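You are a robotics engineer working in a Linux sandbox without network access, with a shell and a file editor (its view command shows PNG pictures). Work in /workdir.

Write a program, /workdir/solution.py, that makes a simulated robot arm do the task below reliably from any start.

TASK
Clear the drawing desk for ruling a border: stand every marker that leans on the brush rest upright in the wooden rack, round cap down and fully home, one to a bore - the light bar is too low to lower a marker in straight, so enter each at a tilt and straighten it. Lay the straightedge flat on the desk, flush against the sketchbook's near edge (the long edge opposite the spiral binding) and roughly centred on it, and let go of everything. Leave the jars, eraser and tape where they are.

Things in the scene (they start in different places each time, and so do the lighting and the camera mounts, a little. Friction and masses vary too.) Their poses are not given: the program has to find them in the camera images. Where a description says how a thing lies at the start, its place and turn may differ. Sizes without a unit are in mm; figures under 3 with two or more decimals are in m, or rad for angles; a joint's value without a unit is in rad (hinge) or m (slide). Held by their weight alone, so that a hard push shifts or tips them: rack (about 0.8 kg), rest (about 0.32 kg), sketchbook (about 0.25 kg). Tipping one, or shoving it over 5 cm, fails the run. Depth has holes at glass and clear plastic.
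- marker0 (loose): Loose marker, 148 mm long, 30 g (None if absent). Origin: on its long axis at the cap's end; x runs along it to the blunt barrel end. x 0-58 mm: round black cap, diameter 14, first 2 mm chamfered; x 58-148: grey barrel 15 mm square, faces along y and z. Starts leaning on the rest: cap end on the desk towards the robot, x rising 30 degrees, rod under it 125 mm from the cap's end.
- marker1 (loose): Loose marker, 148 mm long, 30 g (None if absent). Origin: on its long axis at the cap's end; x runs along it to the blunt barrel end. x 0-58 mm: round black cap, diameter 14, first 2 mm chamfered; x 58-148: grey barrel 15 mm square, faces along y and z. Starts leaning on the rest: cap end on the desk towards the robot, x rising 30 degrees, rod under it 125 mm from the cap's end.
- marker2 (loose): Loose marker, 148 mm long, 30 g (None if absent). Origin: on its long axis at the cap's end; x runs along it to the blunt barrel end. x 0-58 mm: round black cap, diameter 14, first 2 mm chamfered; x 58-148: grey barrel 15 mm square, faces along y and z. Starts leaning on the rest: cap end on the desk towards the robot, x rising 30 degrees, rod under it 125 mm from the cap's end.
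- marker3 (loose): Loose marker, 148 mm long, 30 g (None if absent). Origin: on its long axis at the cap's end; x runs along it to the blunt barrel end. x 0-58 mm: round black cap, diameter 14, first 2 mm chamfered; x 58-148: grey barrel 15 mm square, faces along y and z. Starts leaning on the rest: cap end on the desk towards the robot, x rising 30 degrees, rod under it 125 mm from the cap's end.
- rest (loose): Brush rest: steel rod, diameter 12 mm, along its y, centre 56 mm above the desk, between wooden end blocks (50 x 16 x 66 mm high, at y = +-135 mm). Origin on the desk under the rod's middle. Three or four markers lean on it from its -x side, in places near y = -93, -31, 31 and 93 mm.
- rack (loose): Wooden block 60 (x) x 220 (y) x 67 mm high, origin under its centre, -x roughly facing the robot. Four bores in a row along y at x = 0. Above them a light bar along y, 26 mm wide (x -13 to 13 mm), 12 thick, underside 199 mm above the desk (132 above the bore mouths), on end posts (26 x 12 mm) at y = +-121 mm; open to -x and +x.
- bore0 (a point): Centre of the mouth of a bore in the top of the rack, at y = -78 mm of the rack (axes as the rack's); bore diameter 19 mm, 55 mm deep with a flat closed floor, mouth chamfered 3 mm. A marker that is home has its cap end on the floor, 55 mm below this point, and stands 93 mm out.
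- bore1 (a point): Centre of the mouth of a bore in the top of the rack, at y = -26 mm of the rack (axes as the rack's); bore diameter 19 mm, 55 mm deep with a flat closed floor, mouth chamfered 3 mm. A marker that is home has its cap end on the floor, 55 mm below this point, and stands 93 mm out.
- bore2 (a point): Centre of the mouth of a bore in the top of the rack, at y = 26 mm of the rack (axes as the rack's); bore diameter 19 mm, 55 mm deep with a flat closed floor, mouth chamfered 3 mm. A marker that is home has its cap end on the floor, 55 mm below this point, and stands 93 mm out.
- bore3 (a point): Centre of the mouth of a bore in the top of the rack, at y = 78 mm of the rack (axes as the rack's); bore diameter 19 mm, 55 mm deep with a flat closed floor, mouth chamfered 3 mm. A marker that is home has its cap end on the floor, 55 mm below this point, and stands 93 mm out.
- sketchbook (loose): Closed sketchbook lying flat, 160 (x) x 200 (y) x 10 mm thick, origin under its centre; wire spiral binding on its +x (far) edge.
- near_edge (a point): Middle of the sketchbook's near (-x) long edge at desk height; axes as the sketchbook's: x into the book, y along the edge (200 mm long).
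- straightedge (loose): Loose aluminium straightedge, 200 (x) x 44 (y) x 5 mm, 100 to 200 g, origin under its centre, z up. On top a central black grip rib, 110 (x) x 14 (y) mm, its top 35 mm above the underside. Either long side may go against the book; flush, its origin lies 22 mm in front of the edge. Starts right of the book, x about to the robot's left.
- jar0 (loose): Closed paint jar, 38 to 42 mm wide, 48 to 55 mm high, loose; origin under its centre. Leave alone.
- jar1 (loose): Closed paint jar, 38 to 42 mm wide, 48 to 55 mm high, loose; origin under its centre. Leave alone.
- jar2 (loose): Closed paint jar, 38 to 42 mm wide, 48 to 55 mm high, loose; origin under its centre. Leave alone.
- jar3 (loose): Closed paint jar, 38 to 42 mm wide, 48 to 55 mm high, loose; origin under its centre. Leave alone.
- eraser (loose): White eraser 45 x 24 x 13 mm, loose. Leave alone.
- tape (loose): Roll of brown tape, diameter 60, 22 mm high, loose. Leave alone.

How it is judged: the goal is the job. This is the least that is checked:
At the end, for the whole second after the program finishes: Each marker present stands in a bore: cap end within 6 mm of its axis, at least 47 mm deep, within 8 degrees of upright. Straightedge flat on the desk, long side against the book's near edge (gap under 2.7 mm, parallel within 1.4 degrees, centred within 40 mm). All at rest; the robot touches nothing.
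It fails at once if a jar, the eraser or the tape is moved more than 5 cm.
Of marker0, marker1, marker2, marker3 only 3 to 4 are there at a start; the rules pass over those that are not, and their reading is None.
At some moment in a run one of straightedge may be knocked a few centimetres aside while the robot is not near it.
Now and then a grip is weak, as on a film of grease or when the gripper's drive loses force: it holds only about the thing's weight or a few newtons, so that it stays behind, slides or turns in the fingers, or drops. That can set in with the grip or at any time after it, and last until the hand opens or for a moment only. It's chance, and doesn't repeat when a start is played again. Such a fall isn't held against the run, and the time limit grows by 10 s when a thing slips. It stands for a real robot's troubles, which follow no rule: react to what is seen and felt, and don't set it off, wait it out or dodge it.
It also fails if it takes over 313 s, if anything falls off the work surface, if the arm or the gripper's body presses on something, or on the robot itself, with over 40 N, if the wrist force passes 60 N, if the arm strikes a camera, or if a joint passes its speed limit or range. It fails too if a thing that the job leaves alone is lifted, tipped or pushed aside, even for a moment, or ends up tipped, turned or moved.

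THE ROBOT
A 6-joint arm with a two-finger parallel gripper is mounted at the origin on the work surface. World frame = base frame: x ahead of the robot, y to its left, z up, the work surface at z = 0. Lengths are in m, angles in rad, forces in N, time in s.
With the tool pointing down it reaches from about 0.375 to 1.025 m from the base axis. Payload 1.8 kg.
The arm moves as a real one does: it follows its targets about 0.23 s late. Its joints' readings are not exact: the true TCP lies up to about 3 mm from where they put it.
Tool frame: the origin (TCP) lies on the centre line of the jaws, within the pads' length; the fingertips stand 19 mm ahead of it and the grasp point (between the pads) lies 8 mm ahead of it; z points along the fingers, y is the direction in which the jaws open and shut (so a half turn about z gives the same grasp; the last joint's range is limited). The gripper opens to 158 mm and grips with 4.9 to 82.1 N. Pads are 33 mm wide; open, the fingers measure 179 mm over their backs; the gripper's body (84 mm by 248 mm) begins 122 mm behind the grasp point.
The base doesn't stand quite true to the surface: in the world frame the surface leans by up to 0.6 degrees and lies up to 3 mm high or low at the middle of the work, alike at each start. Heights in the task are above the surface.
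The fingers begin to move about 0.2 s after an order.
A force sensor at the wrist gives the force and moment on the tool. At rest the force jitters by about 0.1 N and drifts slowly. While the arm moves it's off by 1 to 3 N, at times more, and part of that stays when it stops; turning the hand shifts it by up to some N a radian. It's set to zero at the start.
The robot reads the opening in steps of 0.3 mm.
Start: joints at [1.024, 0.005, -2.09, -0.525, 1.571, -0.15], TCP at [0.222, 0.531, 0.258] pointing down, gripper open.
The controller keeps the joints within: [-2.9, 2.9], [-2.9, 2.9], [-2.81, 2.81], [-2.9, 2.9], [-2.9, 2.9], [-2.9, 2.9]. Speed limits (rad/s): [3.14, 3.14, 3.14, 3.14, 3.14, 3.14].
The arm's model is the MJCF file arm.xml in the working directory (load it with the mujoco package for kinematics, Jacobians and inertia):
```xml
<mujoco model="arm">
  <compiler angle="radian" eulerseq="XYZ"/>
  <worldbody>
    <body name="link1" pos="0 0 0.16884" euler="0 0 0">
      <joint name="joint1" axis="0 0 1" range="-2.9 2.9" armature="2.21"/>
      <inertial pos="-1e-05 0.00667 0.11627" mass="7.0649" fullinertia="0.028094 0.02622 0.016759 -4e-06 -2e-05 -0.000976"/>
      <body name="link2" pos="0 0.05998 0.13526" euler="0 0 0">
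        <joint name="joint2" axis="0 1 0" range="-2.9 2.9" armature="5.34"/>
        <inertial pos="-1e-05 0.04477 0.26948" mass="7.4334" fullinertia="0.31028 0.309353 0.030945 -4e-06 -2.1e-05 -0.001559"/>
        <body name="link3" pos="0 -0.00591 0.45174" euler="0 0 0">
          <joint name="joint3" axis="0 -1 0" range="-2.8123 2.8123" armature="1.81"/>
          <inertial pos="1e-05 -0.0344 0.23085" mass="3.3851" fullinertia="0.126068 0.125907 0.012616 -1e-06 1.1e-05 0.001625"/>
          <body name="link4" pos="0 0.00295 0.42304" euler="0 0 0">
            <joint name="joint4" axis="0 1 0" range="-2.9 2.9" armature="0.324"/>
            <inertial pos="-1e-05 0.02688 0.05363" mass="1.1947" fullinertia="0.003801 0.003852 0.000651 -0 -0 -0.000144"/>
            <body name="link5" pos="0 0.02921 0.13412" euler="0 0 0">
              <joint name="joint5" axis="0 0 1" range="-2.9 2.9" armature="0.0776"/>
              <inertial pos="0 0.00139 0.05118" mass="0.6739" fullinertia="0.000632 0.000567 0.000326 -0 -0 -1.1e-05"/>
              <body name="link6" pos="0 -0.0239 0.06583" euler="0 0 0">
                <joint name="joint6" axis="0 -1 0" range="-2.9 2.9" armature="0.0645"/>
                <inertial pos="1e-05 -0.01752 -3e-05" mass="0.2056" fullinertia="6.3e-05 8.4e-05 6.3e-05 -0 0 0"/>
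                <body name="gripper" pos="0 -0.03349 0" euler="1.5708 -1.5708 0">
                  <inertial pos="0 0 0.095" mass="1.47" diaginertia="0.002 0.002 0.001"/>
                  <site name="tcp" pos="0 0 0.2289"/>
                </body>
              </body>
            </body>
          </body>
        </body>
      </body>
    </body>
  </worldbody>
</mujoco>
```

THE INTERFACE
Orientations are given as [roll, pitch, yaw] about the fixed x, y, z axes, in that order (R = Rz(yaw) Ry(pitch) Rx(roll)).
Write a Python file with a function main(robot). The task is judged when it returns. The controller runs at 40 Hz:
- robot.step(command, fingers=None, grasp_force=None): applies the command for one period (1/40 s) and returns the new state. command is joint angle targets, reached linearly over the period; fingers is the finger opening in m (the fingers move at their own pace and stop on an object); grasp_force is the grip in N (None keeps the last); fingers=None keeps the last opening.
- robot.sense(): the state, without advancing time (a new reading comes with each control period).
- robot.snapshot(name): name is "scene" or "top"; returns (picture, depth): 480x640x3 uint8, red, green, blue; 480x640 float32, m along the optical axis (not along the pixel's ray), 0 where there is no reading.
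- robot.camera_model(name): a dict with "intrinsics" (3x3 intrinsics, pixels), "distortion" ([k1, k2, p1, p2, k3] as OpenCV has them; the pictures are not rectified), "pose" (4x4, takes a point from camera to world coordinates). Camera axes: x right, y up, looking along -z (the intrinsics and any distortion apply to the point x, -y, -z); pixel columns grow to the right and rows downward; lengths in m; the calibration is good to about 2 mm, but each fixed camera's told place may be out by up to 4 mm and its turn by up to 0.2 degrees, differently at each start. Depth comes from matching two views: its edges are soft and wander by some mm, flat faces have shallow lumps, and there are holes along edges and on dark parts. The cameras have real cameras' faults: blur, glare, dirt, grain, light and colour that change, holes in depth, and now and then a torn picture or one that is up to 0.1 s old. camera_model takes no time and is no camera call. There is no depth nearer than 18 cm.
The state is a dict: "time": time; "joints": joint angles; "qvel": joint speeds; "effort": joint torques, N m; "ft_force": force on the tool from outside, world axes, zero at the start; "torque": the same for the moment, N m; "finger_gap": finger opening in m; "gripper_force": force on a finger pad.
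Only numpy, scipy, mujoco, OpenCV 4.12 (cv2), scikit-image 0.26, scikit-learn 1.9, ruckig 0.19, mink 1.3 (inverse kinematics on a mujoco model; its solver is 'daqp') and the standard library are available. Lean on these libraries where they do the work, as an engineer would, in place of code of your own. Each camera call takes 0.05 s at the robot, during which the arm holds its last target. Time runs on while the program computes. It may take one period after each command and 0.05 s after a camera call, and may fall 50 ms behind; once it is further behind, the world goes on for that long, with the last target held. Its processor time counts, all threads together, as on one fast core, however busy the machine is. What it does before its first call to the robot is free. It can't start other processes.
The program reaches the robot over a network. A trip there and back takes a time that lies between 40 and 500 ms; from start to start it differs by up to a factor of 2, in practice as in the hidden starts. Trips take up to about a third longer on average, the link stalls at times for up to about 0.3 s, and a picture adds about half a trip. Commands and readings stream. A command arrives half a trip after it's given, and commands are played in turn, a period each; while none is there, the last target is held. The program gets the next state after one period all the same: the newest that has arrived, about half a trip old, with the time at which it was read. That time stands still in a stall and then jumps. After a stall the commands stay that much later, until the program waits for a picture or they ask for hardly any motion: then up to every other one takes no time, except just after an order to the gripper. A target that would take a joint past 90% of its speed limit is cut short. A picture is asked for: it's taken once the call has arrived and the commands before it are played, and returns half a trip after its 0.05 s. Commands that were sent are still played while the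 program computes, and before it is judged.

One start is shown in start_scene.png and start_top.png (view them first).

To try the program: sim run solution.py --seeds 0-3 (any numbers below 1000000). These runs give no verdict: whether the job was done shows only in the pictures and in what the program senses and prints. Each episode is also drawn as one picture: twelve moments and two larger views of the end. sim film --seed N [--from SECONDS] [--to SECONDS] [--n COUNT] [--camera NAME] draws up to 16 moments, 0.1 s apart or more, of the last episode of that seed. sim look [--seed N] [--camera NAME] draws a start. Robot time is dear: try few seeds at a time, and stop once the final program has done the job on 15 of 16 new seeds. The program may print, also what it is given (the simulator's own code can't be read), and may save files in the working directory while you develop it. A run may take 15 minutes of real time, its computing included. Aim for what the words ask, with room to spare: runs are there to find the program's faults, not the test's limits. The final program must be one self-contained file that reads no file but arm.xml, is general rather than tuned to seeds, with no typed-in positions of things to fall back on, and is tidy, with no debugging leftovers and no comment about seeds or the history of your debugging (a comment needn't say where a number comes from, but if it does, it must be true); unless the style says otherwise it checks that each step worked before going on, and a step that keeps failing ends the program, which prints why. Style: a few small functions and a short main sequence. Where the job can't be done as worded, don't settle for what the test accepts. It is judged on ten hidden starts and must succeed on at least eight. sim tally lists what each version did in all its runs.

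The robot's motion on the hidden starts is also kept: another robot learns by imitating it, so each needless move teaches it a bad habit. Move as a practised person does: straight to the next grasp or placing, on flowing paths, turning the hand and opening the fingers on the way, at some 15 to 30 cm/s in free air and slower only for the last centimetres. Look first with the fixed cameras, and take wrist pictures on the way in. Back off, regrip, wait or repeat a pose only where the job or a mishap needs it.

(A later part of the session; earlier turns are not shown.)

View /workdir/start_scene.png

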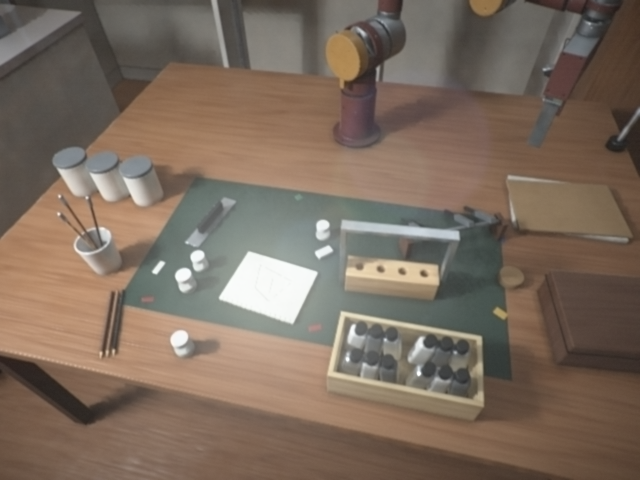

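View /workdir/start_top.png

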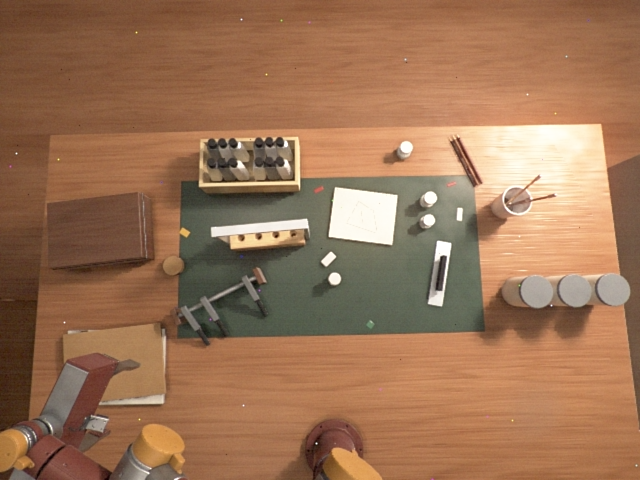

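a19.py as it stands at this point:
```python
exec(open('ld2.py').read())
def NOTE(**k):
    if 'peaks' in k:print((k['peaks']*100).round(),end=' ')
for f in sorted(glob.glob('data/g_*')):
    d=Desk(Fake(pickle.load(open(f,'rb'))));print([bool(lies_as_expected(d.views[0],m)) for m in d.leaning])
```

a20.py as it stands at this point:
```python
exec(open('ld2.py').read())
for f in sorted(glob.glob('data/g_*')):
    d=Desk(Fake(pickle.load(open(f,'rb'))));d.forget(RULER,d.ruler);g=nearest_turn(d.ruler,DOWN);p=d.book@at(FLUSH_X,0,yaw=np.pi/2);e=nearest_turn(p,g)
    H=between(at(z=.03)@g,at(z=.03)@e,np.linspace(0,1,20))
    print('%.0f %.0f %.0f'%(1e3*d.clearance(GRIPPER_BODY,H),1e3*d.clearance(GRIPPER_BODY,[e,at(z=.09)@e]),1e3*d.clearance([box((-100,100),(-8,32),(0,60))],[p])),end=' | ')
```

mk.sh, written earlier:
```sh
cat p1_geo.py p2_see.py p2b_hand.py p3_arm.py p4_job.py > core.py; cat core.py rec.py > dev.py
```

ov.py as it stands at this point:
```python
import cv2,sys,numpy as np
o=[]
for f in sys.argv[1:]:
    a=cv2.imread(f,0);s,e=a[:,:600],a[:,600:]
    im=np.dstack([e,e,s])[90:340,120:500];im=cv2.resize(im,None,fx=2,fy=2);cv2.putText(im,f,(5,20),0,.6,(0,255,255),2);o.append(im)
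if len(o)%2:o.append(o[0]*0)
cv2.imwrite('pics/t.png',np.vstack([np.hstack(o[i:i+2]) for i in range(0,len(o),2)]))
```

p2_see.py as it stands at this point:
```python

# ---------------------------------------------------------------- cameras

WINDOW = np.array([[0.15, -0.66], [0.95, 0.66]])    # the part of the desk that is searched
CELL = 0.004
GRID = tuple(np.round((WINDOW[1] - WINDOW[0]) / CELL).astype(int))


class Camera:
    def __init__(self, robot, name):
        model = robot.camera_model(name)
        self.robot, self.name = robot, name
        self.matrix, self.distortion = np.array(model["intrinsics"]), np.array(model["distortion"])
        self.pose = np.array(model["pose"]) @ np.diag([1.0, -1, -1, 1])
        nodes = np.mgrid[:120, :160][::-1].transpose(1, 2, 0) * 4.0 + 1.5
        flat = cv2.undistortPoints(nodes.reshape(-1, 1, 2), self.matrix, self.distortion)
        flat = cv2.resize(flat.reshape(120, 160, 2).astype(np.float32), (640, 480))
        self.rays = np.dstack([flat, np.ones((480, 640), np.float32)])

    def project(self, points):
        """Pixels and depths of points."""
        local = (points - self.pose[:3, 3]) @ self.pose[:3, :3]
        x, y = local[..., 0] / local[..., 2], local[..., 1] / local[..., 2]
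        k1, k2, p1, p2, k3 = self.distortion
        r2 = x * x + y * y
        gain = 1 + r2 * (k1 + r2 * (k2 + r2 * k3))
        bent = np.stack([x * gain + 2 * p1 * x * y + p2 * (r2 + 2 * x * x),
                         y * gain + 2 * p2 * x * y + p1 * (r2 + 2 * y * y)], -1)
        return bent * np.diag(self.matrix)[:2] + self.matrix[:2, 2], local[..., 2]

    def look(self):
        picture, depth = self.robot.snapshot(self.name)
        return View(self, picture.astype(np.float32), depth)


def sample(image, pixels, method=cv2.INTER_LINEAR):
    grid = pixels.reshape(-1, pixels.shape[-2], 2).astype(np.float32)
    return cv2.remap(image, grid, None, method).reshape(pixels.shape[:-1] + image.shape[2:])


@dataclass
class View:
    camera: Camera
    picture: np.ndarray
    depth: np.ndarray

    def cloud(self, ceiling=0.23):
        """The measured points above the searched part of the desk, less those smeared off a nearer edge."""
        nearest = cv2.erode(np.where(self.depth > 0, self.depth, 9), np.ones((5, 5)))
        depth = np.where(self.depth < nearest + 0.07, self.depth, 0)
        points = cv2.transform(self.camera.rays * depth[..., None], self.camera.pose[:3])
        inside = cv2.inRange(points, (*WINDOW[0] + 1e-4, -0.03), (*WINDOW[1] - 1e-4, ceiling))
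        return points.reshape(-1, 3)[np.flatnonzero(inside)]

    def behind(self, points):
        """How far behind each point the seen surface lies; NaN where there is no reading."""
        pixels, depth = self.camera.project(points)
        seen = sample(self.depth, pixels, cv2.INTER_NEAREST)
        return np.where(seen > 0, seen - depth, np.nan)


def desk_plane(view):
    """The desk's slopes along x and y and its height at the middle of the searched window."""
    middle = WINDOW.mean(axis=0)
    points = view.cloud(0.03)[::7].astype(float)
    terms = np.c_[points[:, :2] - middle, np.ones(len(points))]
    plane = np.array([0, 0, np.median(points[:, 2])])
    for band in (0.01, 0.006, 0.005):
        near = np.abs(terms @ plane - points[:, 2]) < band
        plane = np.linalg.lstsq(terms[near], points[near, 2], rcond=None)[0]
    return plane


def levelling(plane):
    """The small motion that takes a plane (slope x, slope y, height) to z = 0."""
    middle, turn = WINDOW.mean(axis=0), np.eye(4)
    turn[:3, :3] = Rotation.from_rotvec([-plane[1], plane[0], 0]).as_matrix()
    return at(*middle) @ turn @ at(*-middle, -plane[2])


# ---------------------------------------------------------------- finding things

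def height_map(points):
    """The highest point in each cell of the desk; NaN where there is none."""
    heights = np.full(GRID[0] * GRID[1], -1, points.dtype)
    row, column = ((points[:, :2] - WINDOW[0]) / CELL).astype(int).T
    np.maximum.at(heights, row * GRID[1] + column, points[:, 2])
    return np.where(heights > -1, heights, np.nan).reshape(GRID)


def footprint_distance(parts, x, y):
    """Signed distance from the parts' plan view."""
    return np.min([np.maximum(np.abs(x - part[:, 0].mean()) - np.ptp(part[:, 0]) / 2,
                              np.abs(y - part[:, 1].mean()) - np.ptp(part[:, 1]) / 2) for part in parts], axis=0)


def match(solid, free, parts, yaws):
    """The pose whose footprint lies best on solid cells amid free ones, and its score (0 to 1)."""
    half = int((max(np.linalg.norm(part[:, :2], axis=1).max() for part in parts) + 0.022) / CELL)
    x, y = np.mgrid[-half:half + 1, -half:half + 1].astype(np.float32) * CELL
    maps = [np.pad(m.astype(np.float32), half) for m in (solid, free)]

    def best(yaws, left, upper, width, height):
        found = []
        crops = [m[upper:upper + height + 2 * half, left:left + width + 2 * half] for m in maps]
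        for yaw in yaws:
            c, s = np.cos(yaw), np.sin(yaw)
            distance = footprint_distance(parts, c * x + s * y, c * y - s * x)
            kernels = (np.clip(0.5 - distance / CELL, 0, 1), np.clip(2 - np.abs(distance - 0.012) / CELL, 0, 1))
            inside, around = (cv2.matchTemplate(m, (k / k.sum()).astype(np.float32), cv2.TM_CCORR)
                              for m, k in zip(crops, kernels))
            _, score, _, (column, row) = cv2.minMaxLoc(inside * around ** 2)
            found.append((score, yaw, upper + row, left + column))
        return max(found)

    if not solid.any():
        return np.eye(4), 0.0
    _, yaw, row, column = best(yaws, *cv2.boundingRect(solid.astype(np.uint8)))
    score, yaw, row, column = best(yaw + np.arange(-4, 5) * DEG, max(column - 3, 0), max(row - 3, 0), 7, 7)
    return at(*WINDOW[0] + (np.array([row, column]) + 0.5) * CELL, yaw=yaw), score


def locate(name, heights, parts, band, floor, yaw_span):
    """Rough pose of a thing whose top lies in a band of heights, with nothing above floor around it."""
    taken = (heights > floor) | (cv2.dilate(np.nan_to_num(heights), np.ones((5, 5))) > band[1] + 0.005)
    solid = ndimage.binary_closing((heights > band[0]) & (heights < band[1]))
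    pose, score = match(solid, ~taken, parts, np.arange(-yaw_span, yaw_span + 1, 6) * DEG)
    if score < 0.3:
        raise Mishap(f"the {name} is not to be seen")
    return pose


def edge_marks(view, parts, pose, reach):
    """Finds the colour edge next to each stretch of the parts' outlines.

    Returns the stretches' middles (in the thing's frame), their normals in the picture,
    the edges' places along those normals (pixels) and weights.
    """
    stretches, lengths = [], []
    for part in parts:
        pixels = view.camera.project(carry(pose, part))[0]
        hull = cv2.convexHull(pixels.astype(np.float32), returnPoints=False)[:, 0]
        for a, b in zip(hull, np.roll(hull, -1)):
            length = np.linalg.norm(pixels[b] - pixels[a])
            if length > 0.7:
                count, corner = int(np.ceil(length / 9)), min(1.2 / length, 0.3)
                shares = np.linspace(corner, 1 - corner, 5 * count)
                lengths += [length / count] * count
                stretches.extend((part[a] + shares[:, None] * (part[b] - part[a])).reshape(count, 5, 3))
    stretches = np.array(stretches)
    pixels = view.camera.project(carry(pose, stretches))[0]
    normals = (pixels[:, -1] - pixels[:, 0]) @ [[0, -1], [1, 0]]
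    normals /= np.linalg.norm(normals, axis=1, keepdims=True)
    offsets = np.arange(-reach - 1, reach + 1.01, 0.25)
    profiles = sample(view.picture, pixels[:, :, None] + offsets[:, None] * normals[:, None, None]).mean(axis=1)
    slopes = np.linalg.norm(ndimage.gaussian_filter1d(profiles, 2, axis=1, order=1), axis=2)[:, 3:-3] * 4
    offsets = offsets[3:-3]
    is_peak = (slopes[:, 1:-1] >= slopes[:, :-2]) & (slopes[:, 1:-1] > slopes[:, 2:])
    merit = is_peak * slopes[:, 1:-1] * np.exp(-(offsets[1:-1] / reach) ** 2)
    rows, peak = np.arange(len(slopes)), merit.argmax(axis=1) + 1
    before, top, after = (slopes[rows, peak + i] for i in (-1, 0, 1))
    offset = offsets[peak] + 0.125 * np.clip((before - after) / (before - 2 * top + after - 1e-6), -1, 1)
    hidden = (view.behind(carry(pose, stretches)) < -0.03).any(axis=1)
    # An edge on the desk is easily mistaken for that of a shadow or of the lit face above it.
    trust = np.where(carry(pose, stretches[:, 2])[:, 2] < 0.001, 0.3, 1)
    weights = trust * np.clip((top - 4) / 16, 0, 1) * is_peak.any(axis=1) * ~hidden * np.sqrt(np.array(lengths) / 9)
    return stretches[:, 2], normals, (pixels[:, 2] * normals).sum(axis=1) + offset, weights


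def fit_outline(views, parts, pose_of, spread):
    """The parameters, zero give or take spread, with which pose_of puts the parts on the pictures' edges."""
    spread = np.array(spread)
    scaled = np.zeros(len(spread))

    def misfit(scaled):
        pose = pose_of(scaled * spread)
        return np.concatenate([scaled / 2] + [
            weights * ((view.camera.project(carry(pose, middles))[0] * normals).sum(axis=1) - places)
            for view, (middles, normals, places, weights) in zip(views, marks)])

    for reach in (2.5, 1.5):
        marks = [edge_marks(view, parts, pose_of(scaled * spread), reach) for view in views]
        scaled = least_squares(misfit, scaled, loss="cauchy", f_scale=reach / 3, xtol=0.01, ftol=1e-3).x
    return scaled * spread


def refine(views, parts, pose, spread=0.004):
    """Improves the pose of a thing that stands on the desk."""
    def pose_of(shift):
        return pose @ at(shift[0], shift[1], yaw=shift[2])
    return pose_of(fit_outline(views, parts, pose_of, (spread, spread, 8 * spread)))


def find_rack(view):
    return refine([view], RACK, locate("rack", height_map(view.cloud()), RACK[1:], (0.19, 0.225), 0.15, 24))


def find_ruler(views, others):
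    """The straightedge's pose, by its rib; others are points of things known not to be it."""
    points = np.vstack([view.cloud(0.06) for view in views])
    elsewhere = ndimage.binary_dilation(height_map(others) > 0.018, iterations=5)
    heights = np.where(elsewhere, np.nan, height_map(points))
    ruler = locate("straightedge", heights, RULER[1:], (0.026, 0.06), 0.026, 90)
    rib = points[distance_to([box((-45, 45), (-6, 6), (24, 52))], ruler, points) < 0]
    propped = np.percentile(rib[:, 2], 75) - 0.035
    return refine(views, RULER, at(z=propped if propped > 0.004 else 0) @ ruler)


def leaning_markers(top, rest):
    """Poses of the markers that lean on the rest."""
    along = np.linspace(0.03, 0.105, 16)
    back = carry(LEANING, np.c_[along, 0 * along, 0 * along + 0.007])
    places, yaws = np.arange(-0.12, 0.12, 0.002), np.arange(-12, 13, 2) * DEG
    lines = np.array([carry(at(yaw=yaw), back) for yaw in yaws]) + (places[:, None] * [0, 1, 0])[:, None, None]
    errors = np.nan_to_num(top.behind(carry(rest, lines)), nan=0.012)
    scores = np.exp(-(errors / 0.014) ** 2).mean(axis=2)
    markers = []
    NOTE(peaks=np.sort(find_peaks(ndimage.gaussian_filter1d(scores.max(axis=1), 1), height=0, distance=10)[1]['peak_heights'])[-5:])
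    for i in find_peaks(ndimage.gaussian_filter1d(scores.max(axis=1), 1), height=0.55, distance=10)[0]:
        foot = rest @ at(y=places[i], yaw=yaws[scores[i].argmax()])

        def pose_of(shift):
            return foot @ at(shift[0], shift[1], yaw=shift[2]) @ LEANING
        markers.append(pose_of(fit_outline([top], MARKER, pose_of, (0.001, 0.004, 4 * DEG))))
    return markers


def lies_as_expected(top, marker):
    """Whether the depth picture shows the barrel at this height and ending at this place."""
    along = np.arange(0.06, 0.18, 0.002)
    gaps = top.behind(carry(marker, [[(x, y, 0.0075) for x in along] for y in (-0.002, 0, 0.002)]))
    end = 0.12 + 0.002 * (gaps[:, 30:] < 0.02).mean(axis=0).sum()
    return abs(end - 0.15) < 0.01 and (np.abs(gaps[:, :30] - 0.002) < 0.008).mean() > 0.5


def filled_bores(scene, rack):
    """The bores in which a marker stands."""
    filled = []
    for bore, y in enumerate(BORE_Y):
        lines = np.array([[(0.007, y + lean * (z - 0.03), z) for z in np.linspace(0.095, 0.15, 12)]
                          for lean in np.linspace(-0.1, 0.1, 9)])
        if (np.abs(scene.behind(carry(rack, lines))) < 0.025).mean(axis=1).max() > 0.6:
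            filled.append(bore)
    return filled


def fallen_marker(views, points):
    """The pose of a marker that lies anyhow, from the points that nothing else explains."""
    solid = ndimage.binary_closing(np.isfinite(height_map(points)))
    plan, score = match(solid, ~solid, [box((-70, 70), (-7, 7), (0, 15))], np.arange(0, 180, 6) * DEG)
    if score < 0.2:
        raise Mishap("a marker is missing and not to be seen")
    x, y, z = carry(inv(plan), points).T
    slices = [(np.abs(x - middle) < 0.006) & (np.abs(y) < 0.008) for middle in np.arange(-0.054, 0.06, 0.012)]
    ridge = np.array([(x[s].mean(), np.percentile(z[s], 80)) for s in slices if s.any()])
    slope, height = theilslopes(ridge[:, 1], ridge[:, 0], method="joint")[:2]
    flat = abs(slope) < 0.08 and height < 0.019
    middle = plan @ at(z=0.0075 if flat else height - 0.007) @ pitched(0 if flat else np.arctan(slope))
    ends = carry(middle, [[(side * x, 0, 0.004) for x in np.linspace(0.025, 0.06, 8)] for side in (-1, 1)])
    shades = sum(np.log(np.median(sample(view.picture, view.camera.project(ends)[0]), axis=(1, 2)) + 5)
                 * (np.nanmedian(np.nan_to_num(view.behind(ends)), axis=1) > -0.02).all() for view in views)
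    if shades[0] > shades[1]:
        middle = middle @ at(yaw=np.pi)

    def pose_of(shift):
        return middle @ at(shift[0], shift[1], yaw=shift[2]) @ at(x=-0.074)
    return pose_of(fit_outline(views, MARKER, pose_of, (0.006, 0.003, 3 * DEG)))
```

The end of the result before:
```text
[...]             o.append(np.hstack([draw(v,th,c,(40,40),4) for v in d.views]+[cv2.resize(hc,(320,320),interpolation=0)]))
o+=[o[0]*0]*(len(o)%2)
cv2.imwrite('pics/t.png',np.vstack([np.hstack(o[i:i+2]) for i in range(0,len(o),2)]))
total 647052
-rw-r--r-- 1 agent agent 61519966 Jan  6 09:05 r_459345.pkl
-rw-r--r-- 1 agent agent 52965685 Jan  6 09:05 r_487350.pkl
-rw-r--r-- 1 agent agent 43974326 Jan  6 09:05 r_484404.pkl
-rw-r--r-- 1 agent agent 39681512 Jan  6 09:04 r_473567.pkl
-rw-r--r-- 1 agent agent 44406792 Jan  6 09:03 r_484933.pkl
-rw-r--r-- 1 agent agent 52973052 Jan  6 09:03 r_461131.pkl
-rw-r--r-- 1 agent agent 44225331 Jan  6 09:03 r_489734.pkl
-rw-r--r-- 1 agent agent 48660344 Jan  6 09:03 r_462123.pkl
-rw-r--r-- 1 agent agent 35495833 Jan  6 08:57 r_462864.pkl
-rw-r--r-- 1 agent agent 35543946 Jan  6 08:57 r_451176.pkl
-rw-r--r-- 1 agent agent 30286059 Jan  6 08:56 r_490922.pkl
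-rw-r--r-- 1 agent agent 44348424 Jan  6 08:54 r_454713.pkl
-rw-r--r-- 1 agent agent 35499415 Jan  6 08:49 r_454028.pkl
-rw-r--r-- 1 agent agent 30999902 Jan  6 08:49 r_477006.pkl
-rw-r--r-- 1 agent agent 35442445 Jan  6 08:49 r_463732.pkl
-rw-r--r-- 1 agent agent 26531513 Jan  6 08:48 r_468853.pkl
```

```bash
cd /workdir; cat > starts.py <<'E'
exec(open('ld2.py').read())
def starts():
    for f in sorted(glob.glob('data/g_*')):
        yield f[-8:-4],Fake(pickle.load(open(f,'rb')))
    for f in sorted(glob.glob('data/s_*')):
        yield f[-10:-4],Fake(pickle.load(open(f,'rb')))
for f in glob.glob('data/r_*'):
    o=f.replace('r_','s_')
    if not os.path.exists(o):
        ms,L=pickle.load(open(f,'rb'));S=[e for e in L if e[0]=='snap']
        pickle.dump({'top_m':ms['top'],'scene_m':ms['scene'],'top':[S[0][2]],'scene':[S[1][2]]},open(o,'wb'))
E
cat > a19.py <<'E'
exec(open('starts.py').read())
o=[]
for n,r in starts():
    d=Desk(r);top=d.views[0]
    X,Y=np.mgrid[-0.05:-0.23:-0.001,0.16:-0.16:-0.001]
    im=sample(top.picture,top.camera.project(carry(d.book,np.stack([X,Y,0*X+.013],-1)))[0])[...,::-1].astype(np.uint8).copy()
    P=carry(inv(d.book),d.obstacles)
    for x,y,z in P:cv2.circle(im,(int((.16-y)*1000),int((-.05-x)*1000)),0,(0,0,255),-1)
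    cv2.rectangle(im,(60,30),(260,74),(0,255,0));cv2.line(im,(60,84),(260,84),(255,255,0))
    cv2.putText(im,n,(0,175),0,.5,(0,255,255));o.append(im)
o+=[o[0]*0]*(-len(o)%5)
cv2.imwrite('pics/t.png',np.vstack([np.hstack(o[i:i+5]) for i in range(0,len(o),5)]))
E
python a19.py
```

View /workdir/pics/t.png

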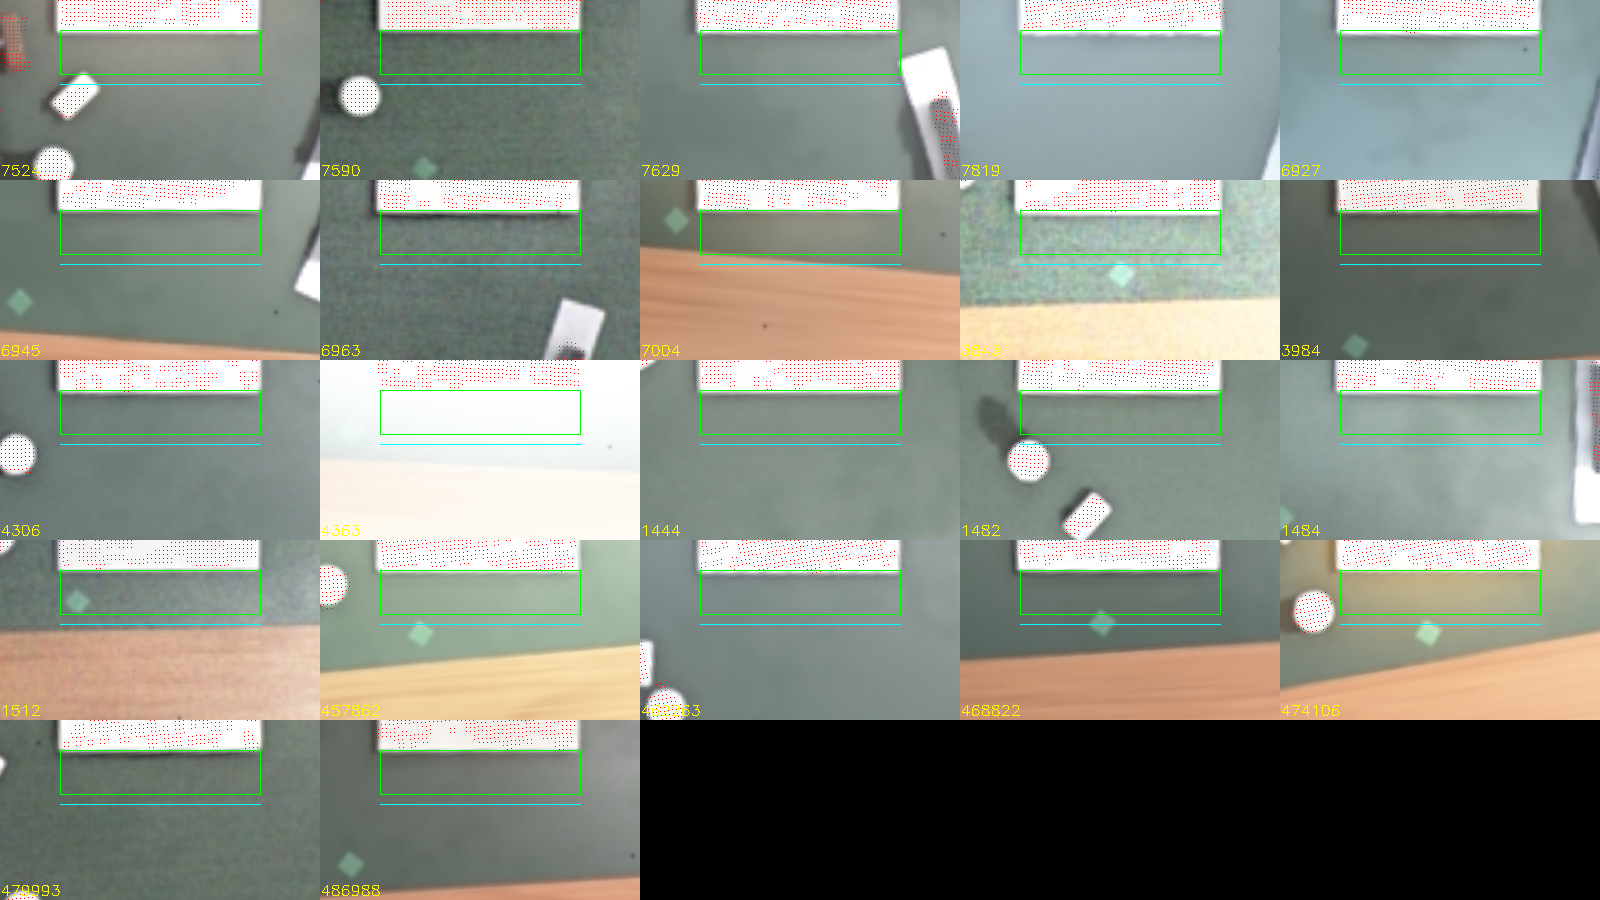

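```bash
cd /workdir; cat > a20.py <<'E'
exec(open('ld2.py').read())
o=[]
for n in sys.argv[1:]:
    ms,L=pickle.load(open('data/old/r_%s.pkl'%n,'rb'));S=[e for e in L if e[0]=='snap']
    r=Fake({'top_m':ms['top'],'scene_m':ms['scene'],'top':[S[0][2]],'scene':[S[1][2]]});d=Desk(r);k=0
    for e in L:
        if e[0]=='snap':r.d[e[1]]=[e[2]]
        if e[0]=='note' and 'stray' in e[1]:
            d.survey(d.look());m=fallen_marker(d.views,d.unexplained());d.forget(MARKER,m);G=stray_grasps(d,m)
            if not G: print(n,'none');continue
            room,g,h,op=G[0];up=way_up(d,g,h)[0][0]
            print(n,round(room*1e3,1),h[:3,3]*1e3,g[:3,2]*100,op,(up-g)[:3,3]*1e3)
            pads=[box((-17, 17), (s*op*500, s*(op*500 + 10)), (5, 11)) for s in (-1, 1)]
            im=draw(d.views[0],[(MARKER,m),(pads,g),(MARKER,up@inv(h))],carry(m,[.07,0,0]),(45,40),5)
            cv2.putText(im,n,(0,15),0,.5,(0,255,255));o.append(im)
o+=[o[0]*0]*(-len(o)%4)
cv2.imwrite('pics/t.png',np.vstack([np.hstack(o[i:i+4]) for i in range(0,len(o),4)]))
E
python a20.py 484933 461131 489734 462123
```

View /workdir/pics/t.png

```text
484933 6.0 [82.  0.  8.] [ 49.1   2.6 -87.1] 0.028 [0. 0. 4.]
461131 5.5 [68.  0.  8.] [ 10.2  -3.1 -99.4] 0.028 [0. 0. 4.]
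462123 -3.6 [98.   0.  15.5] [ 42.8 -38.2 -81.9] 0.06580000000000001 [-22.4  20.    4. ]
462123 -5.5 [98.   0.  15.5] [ 44.6 -36.  -81.9] 0.06580000000000001 [-23.3  18.8   4. ]
462123 -0.9 [82.   0.  15.5] [ 32.9  47.  -81.9] 0.047799999999999995 [0. 0. 4.]
```

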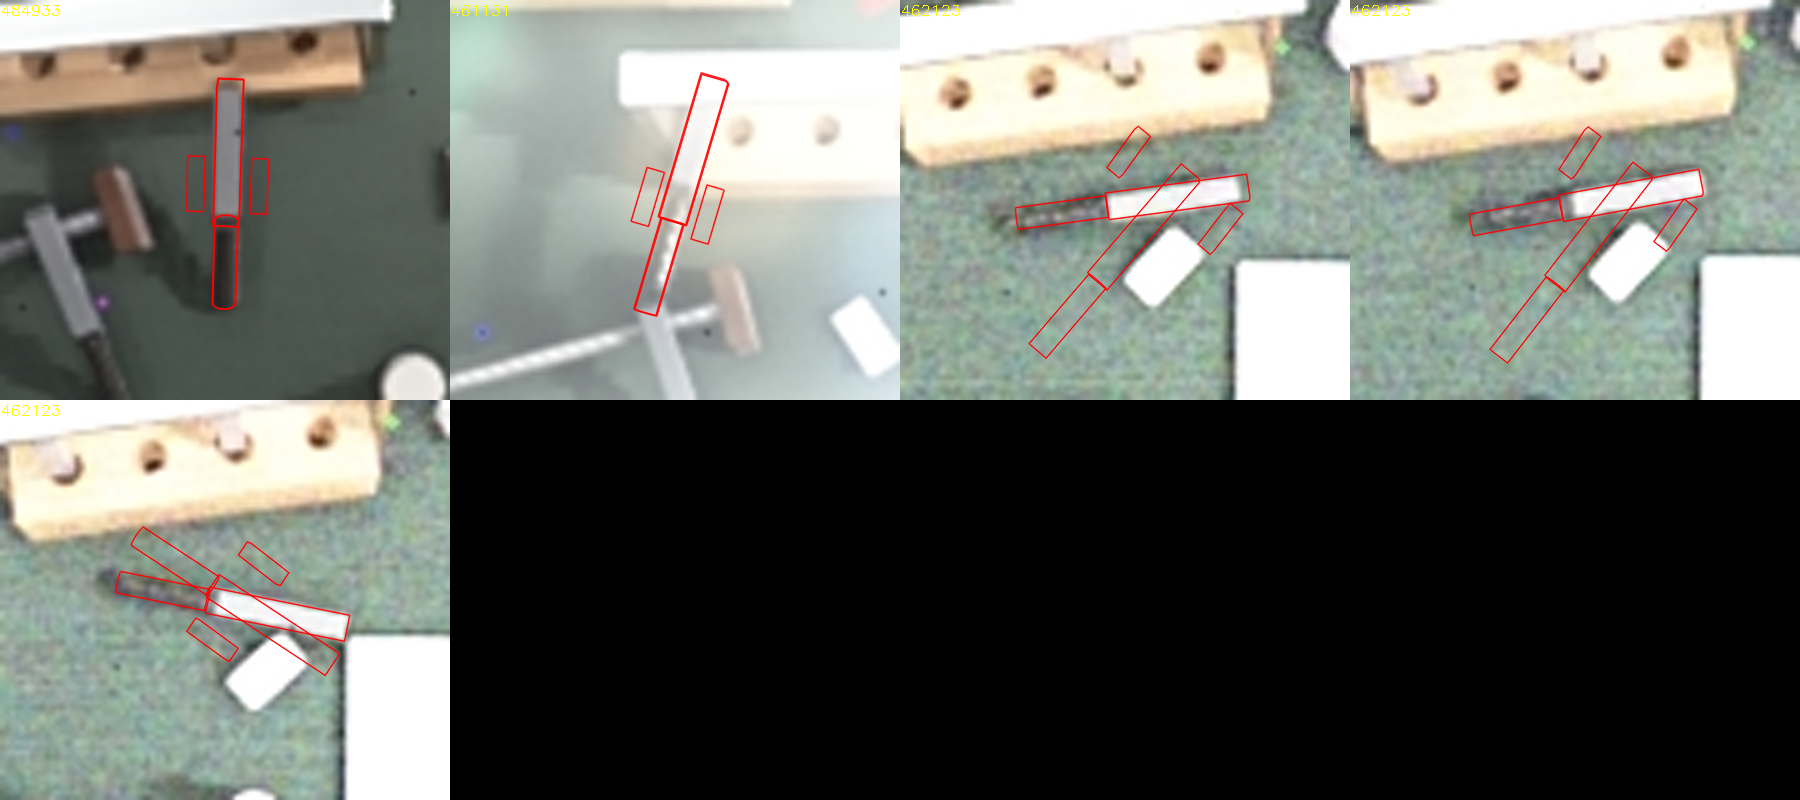

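```bash
cd /workdir; mkdir -p bak; cp p1_geo.py p2_see.py p2b_hand.py p3_arm.py p4_job.py bak/; python - <<'E'
def sub(f,a,b):
    s=open(f).read();assert s.count(a)==1,(f,a,s.count(a));open(f,'w').write(s.replace(a,b))
s=open('p2_see.py').read()
i=s.index('def leaning_markers');j=s.index('def lies_as_expected')
s=s[:i]+'''def leaning_markers(top, rest):
    """Poses of the markers that lean on the rest: ridges in depth, with a colour edge down either side."""
    places, yaws = np.arange(-0.12, 0.12, 0.002), np.arange(-12, 13, 2) * DEG

    def lines(side):
        line = carry(LEANING, [(x, side, 0.004) for x in np.r_[0.03:0.106:0.005, 0.138:0.145:0.003]])
        return carry(rest, [carry(at(yaw=yaw), line) for yaw in yaws] + (places[:, None] * [0, 1, 0])[:, None, None])

    errors = np.nan_to_num(top.behind(lines(0)) + 0.003, nan=0.012)
    ridge = np.exp(-(errors / 0.014) ** 2).mean(axis=2)
    colours = [sample(top.picture, top.camera.project(lines(side))[0]) for side in (-0.013, -0.004, 0.004, 0.013)]
    right, middle, left = np.linalg.norm(np.diff(colours, axis=0), axis=-1)
    scores = ridge + ((np.minimum(left, right) - middle) / (np.minimum(left, right) + middle + 20)).mean(axis=2)
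    markers = []
    NOTE(peaks=np.sort(find_peaks(ndimage.gaussian_filter1d(ridge.max(axis=1), 1), height=0, distance=10)[1]['peak_heights'])[-5:])
    for peak in find_peaks(ndimage.gaussian_filter1d(ridge.max(axis=1), 1), height=0.55, distance=10)[0]:
        near = scores - 9 * (np.abs(places - places[peak]) > 0.011)[:, None]
        place, yaw = np.unravel_index(near.argmax(), near.shape)
        foot = rest @ at(y=places[place], yaw=yaws[yaw])

        def pose_of(shift):
            return foot @ at(shift[0], shift[1], yaw=shift[2]) @ LEANING
        markers.append(pose_of(fit_outline([top], MARKER, pose_of, (0.001, 0.002, 2 * DEG))))
        NOTE(guess=pose_of((0,0,0)), fit=markers[-1])
    return markers


'''+s[j:]
open('p2_see.py','w').write(s)
E
sh mk.sh; cat > a21.py <<'E'
exec(open('starts.py').read())
o=[]
def NOTE(**k):
    if 'peaks' in k:print((k['peaks']*100).astype(int),end=' ')
    if 'guess' in k:d=inv(k['guess'])@k['fit'];print('(%.1f %.1f)'%(carry(d,[.082,0,0])[1]*1e3,yaw_of(d)/DEG),end=' ')
for n,r in starts():
    d=Desk(r);top=d.views[0];print(n)
    X,Y=np.mgrid[0.04:-0.135:-0.0008,0.15:-0.15:-0.0008]
    im=draw(top,[(MARKER,m) for m in d.leaning],carry(d.rest,[-.04,0,.04]),(52,44),4)
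    cv2.putText(im,n,(0,15),0,.5,(0,255,255));o.append(im)
o+=[o[0]*0]*(-len(o)%5)
cv2.imwrite('pics/t.png',np.vstack([np.hstack(o[i:i+5]) for i in range(0,len(o),5)]))
E
python a21.py
```

View /workdir/pics/t.png

```text
[ 2  4 87 89 92] (0.6 -1.5) (-0.2 2.1) (-1.5 2.4) 7524
[92 93 94 95] (-1.5 0.6) (0.2 1.3) (0.3 1.3) (0.8 -0.6) 7590
[ 3  6 92 93 94] (-0.0 0.5) (2.8 -1.5) (0.5 1.5) 7629
[92 94 95 96] (0.4 0.5) (-0.2 2.6) (-1.2 1.3) (0.1 -0.4) 7819
[11 90 92 93 93] (1.5 -1.5) (-1.9 1.1) (-0.7 1.6) (0.8 0.3) 6927
[ 4  6 92 95 96] (-0.1 0.9) (-0.6 1.4) (-0.3 1.6) 6945
[18 20 92 93 94] (-1.0 -0.0) (0.5 -1.2) (-0.4 0.4) 6963
[27 33 91 94 95] (-0.1 0.4) (-0.7 1.0) (2.5 -1.4) 7004
[ 3  4 95 96 97] (0.2 -0.2) (-0.4 0.3) (0.6 -0.6) 3843
[ 5 95 96 96 96] (-1.2 0.5) (-1.5 1.9) (-0.1 3.5) (-0.2 0.4) 3984
[10 93 93 95] (-1.1 1.2) (-2.0 0.0) (-0.3 1.4) 4306
[ 2  3 93 95 96] (0.8 -1.2) (1.7 -0.9) (1.8 -1.7) 4363
[92 94 94 96] (0.4 -0.2) (0.4 0.7) (0.7 -0.2) (1.0 0.5) 1444
[ 4 90 93 95 95] (0.8 -1.1) (1.4 -1.0) (2.5 -2.7) (1.3 -0.6) 1482
[ 0  3 95 96 96] (0.3 0.3) (0.5 0.4) (0.9 -0.9) 1484
[82 91 93 95] (0.1 0.8) (1.2 -0.4) (0.9 0.5) (1.5 0.1) 1512
[ 0  2 92 92 93] (-0.6 0.6) (-0.9 0.8) (1.3 0.4) 457862
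[ 5 92 95 96] (-0.4 0.7) (-0.7 0.6) (-1.2 2.2) 462263
[92 94 94 94] (0.0 -0.0) (0.8 2.9) (0.3 3.6) (0.3 1.6) 468822
[ 2 90 90 90 94] (-0.5 0.6) (-0.9 1.2) (-1.9 1.6) (-0.4 1.7) 474106
[93 95 96 96] (-0.5 0.8) (0.8 -0.3) (0.0 1.2) (2.1 -0.4) 479993
[ 3  4 94 95 96] (0.7 -0.8) (0.3 -0.4) (-0.4 0.9) 486988
```

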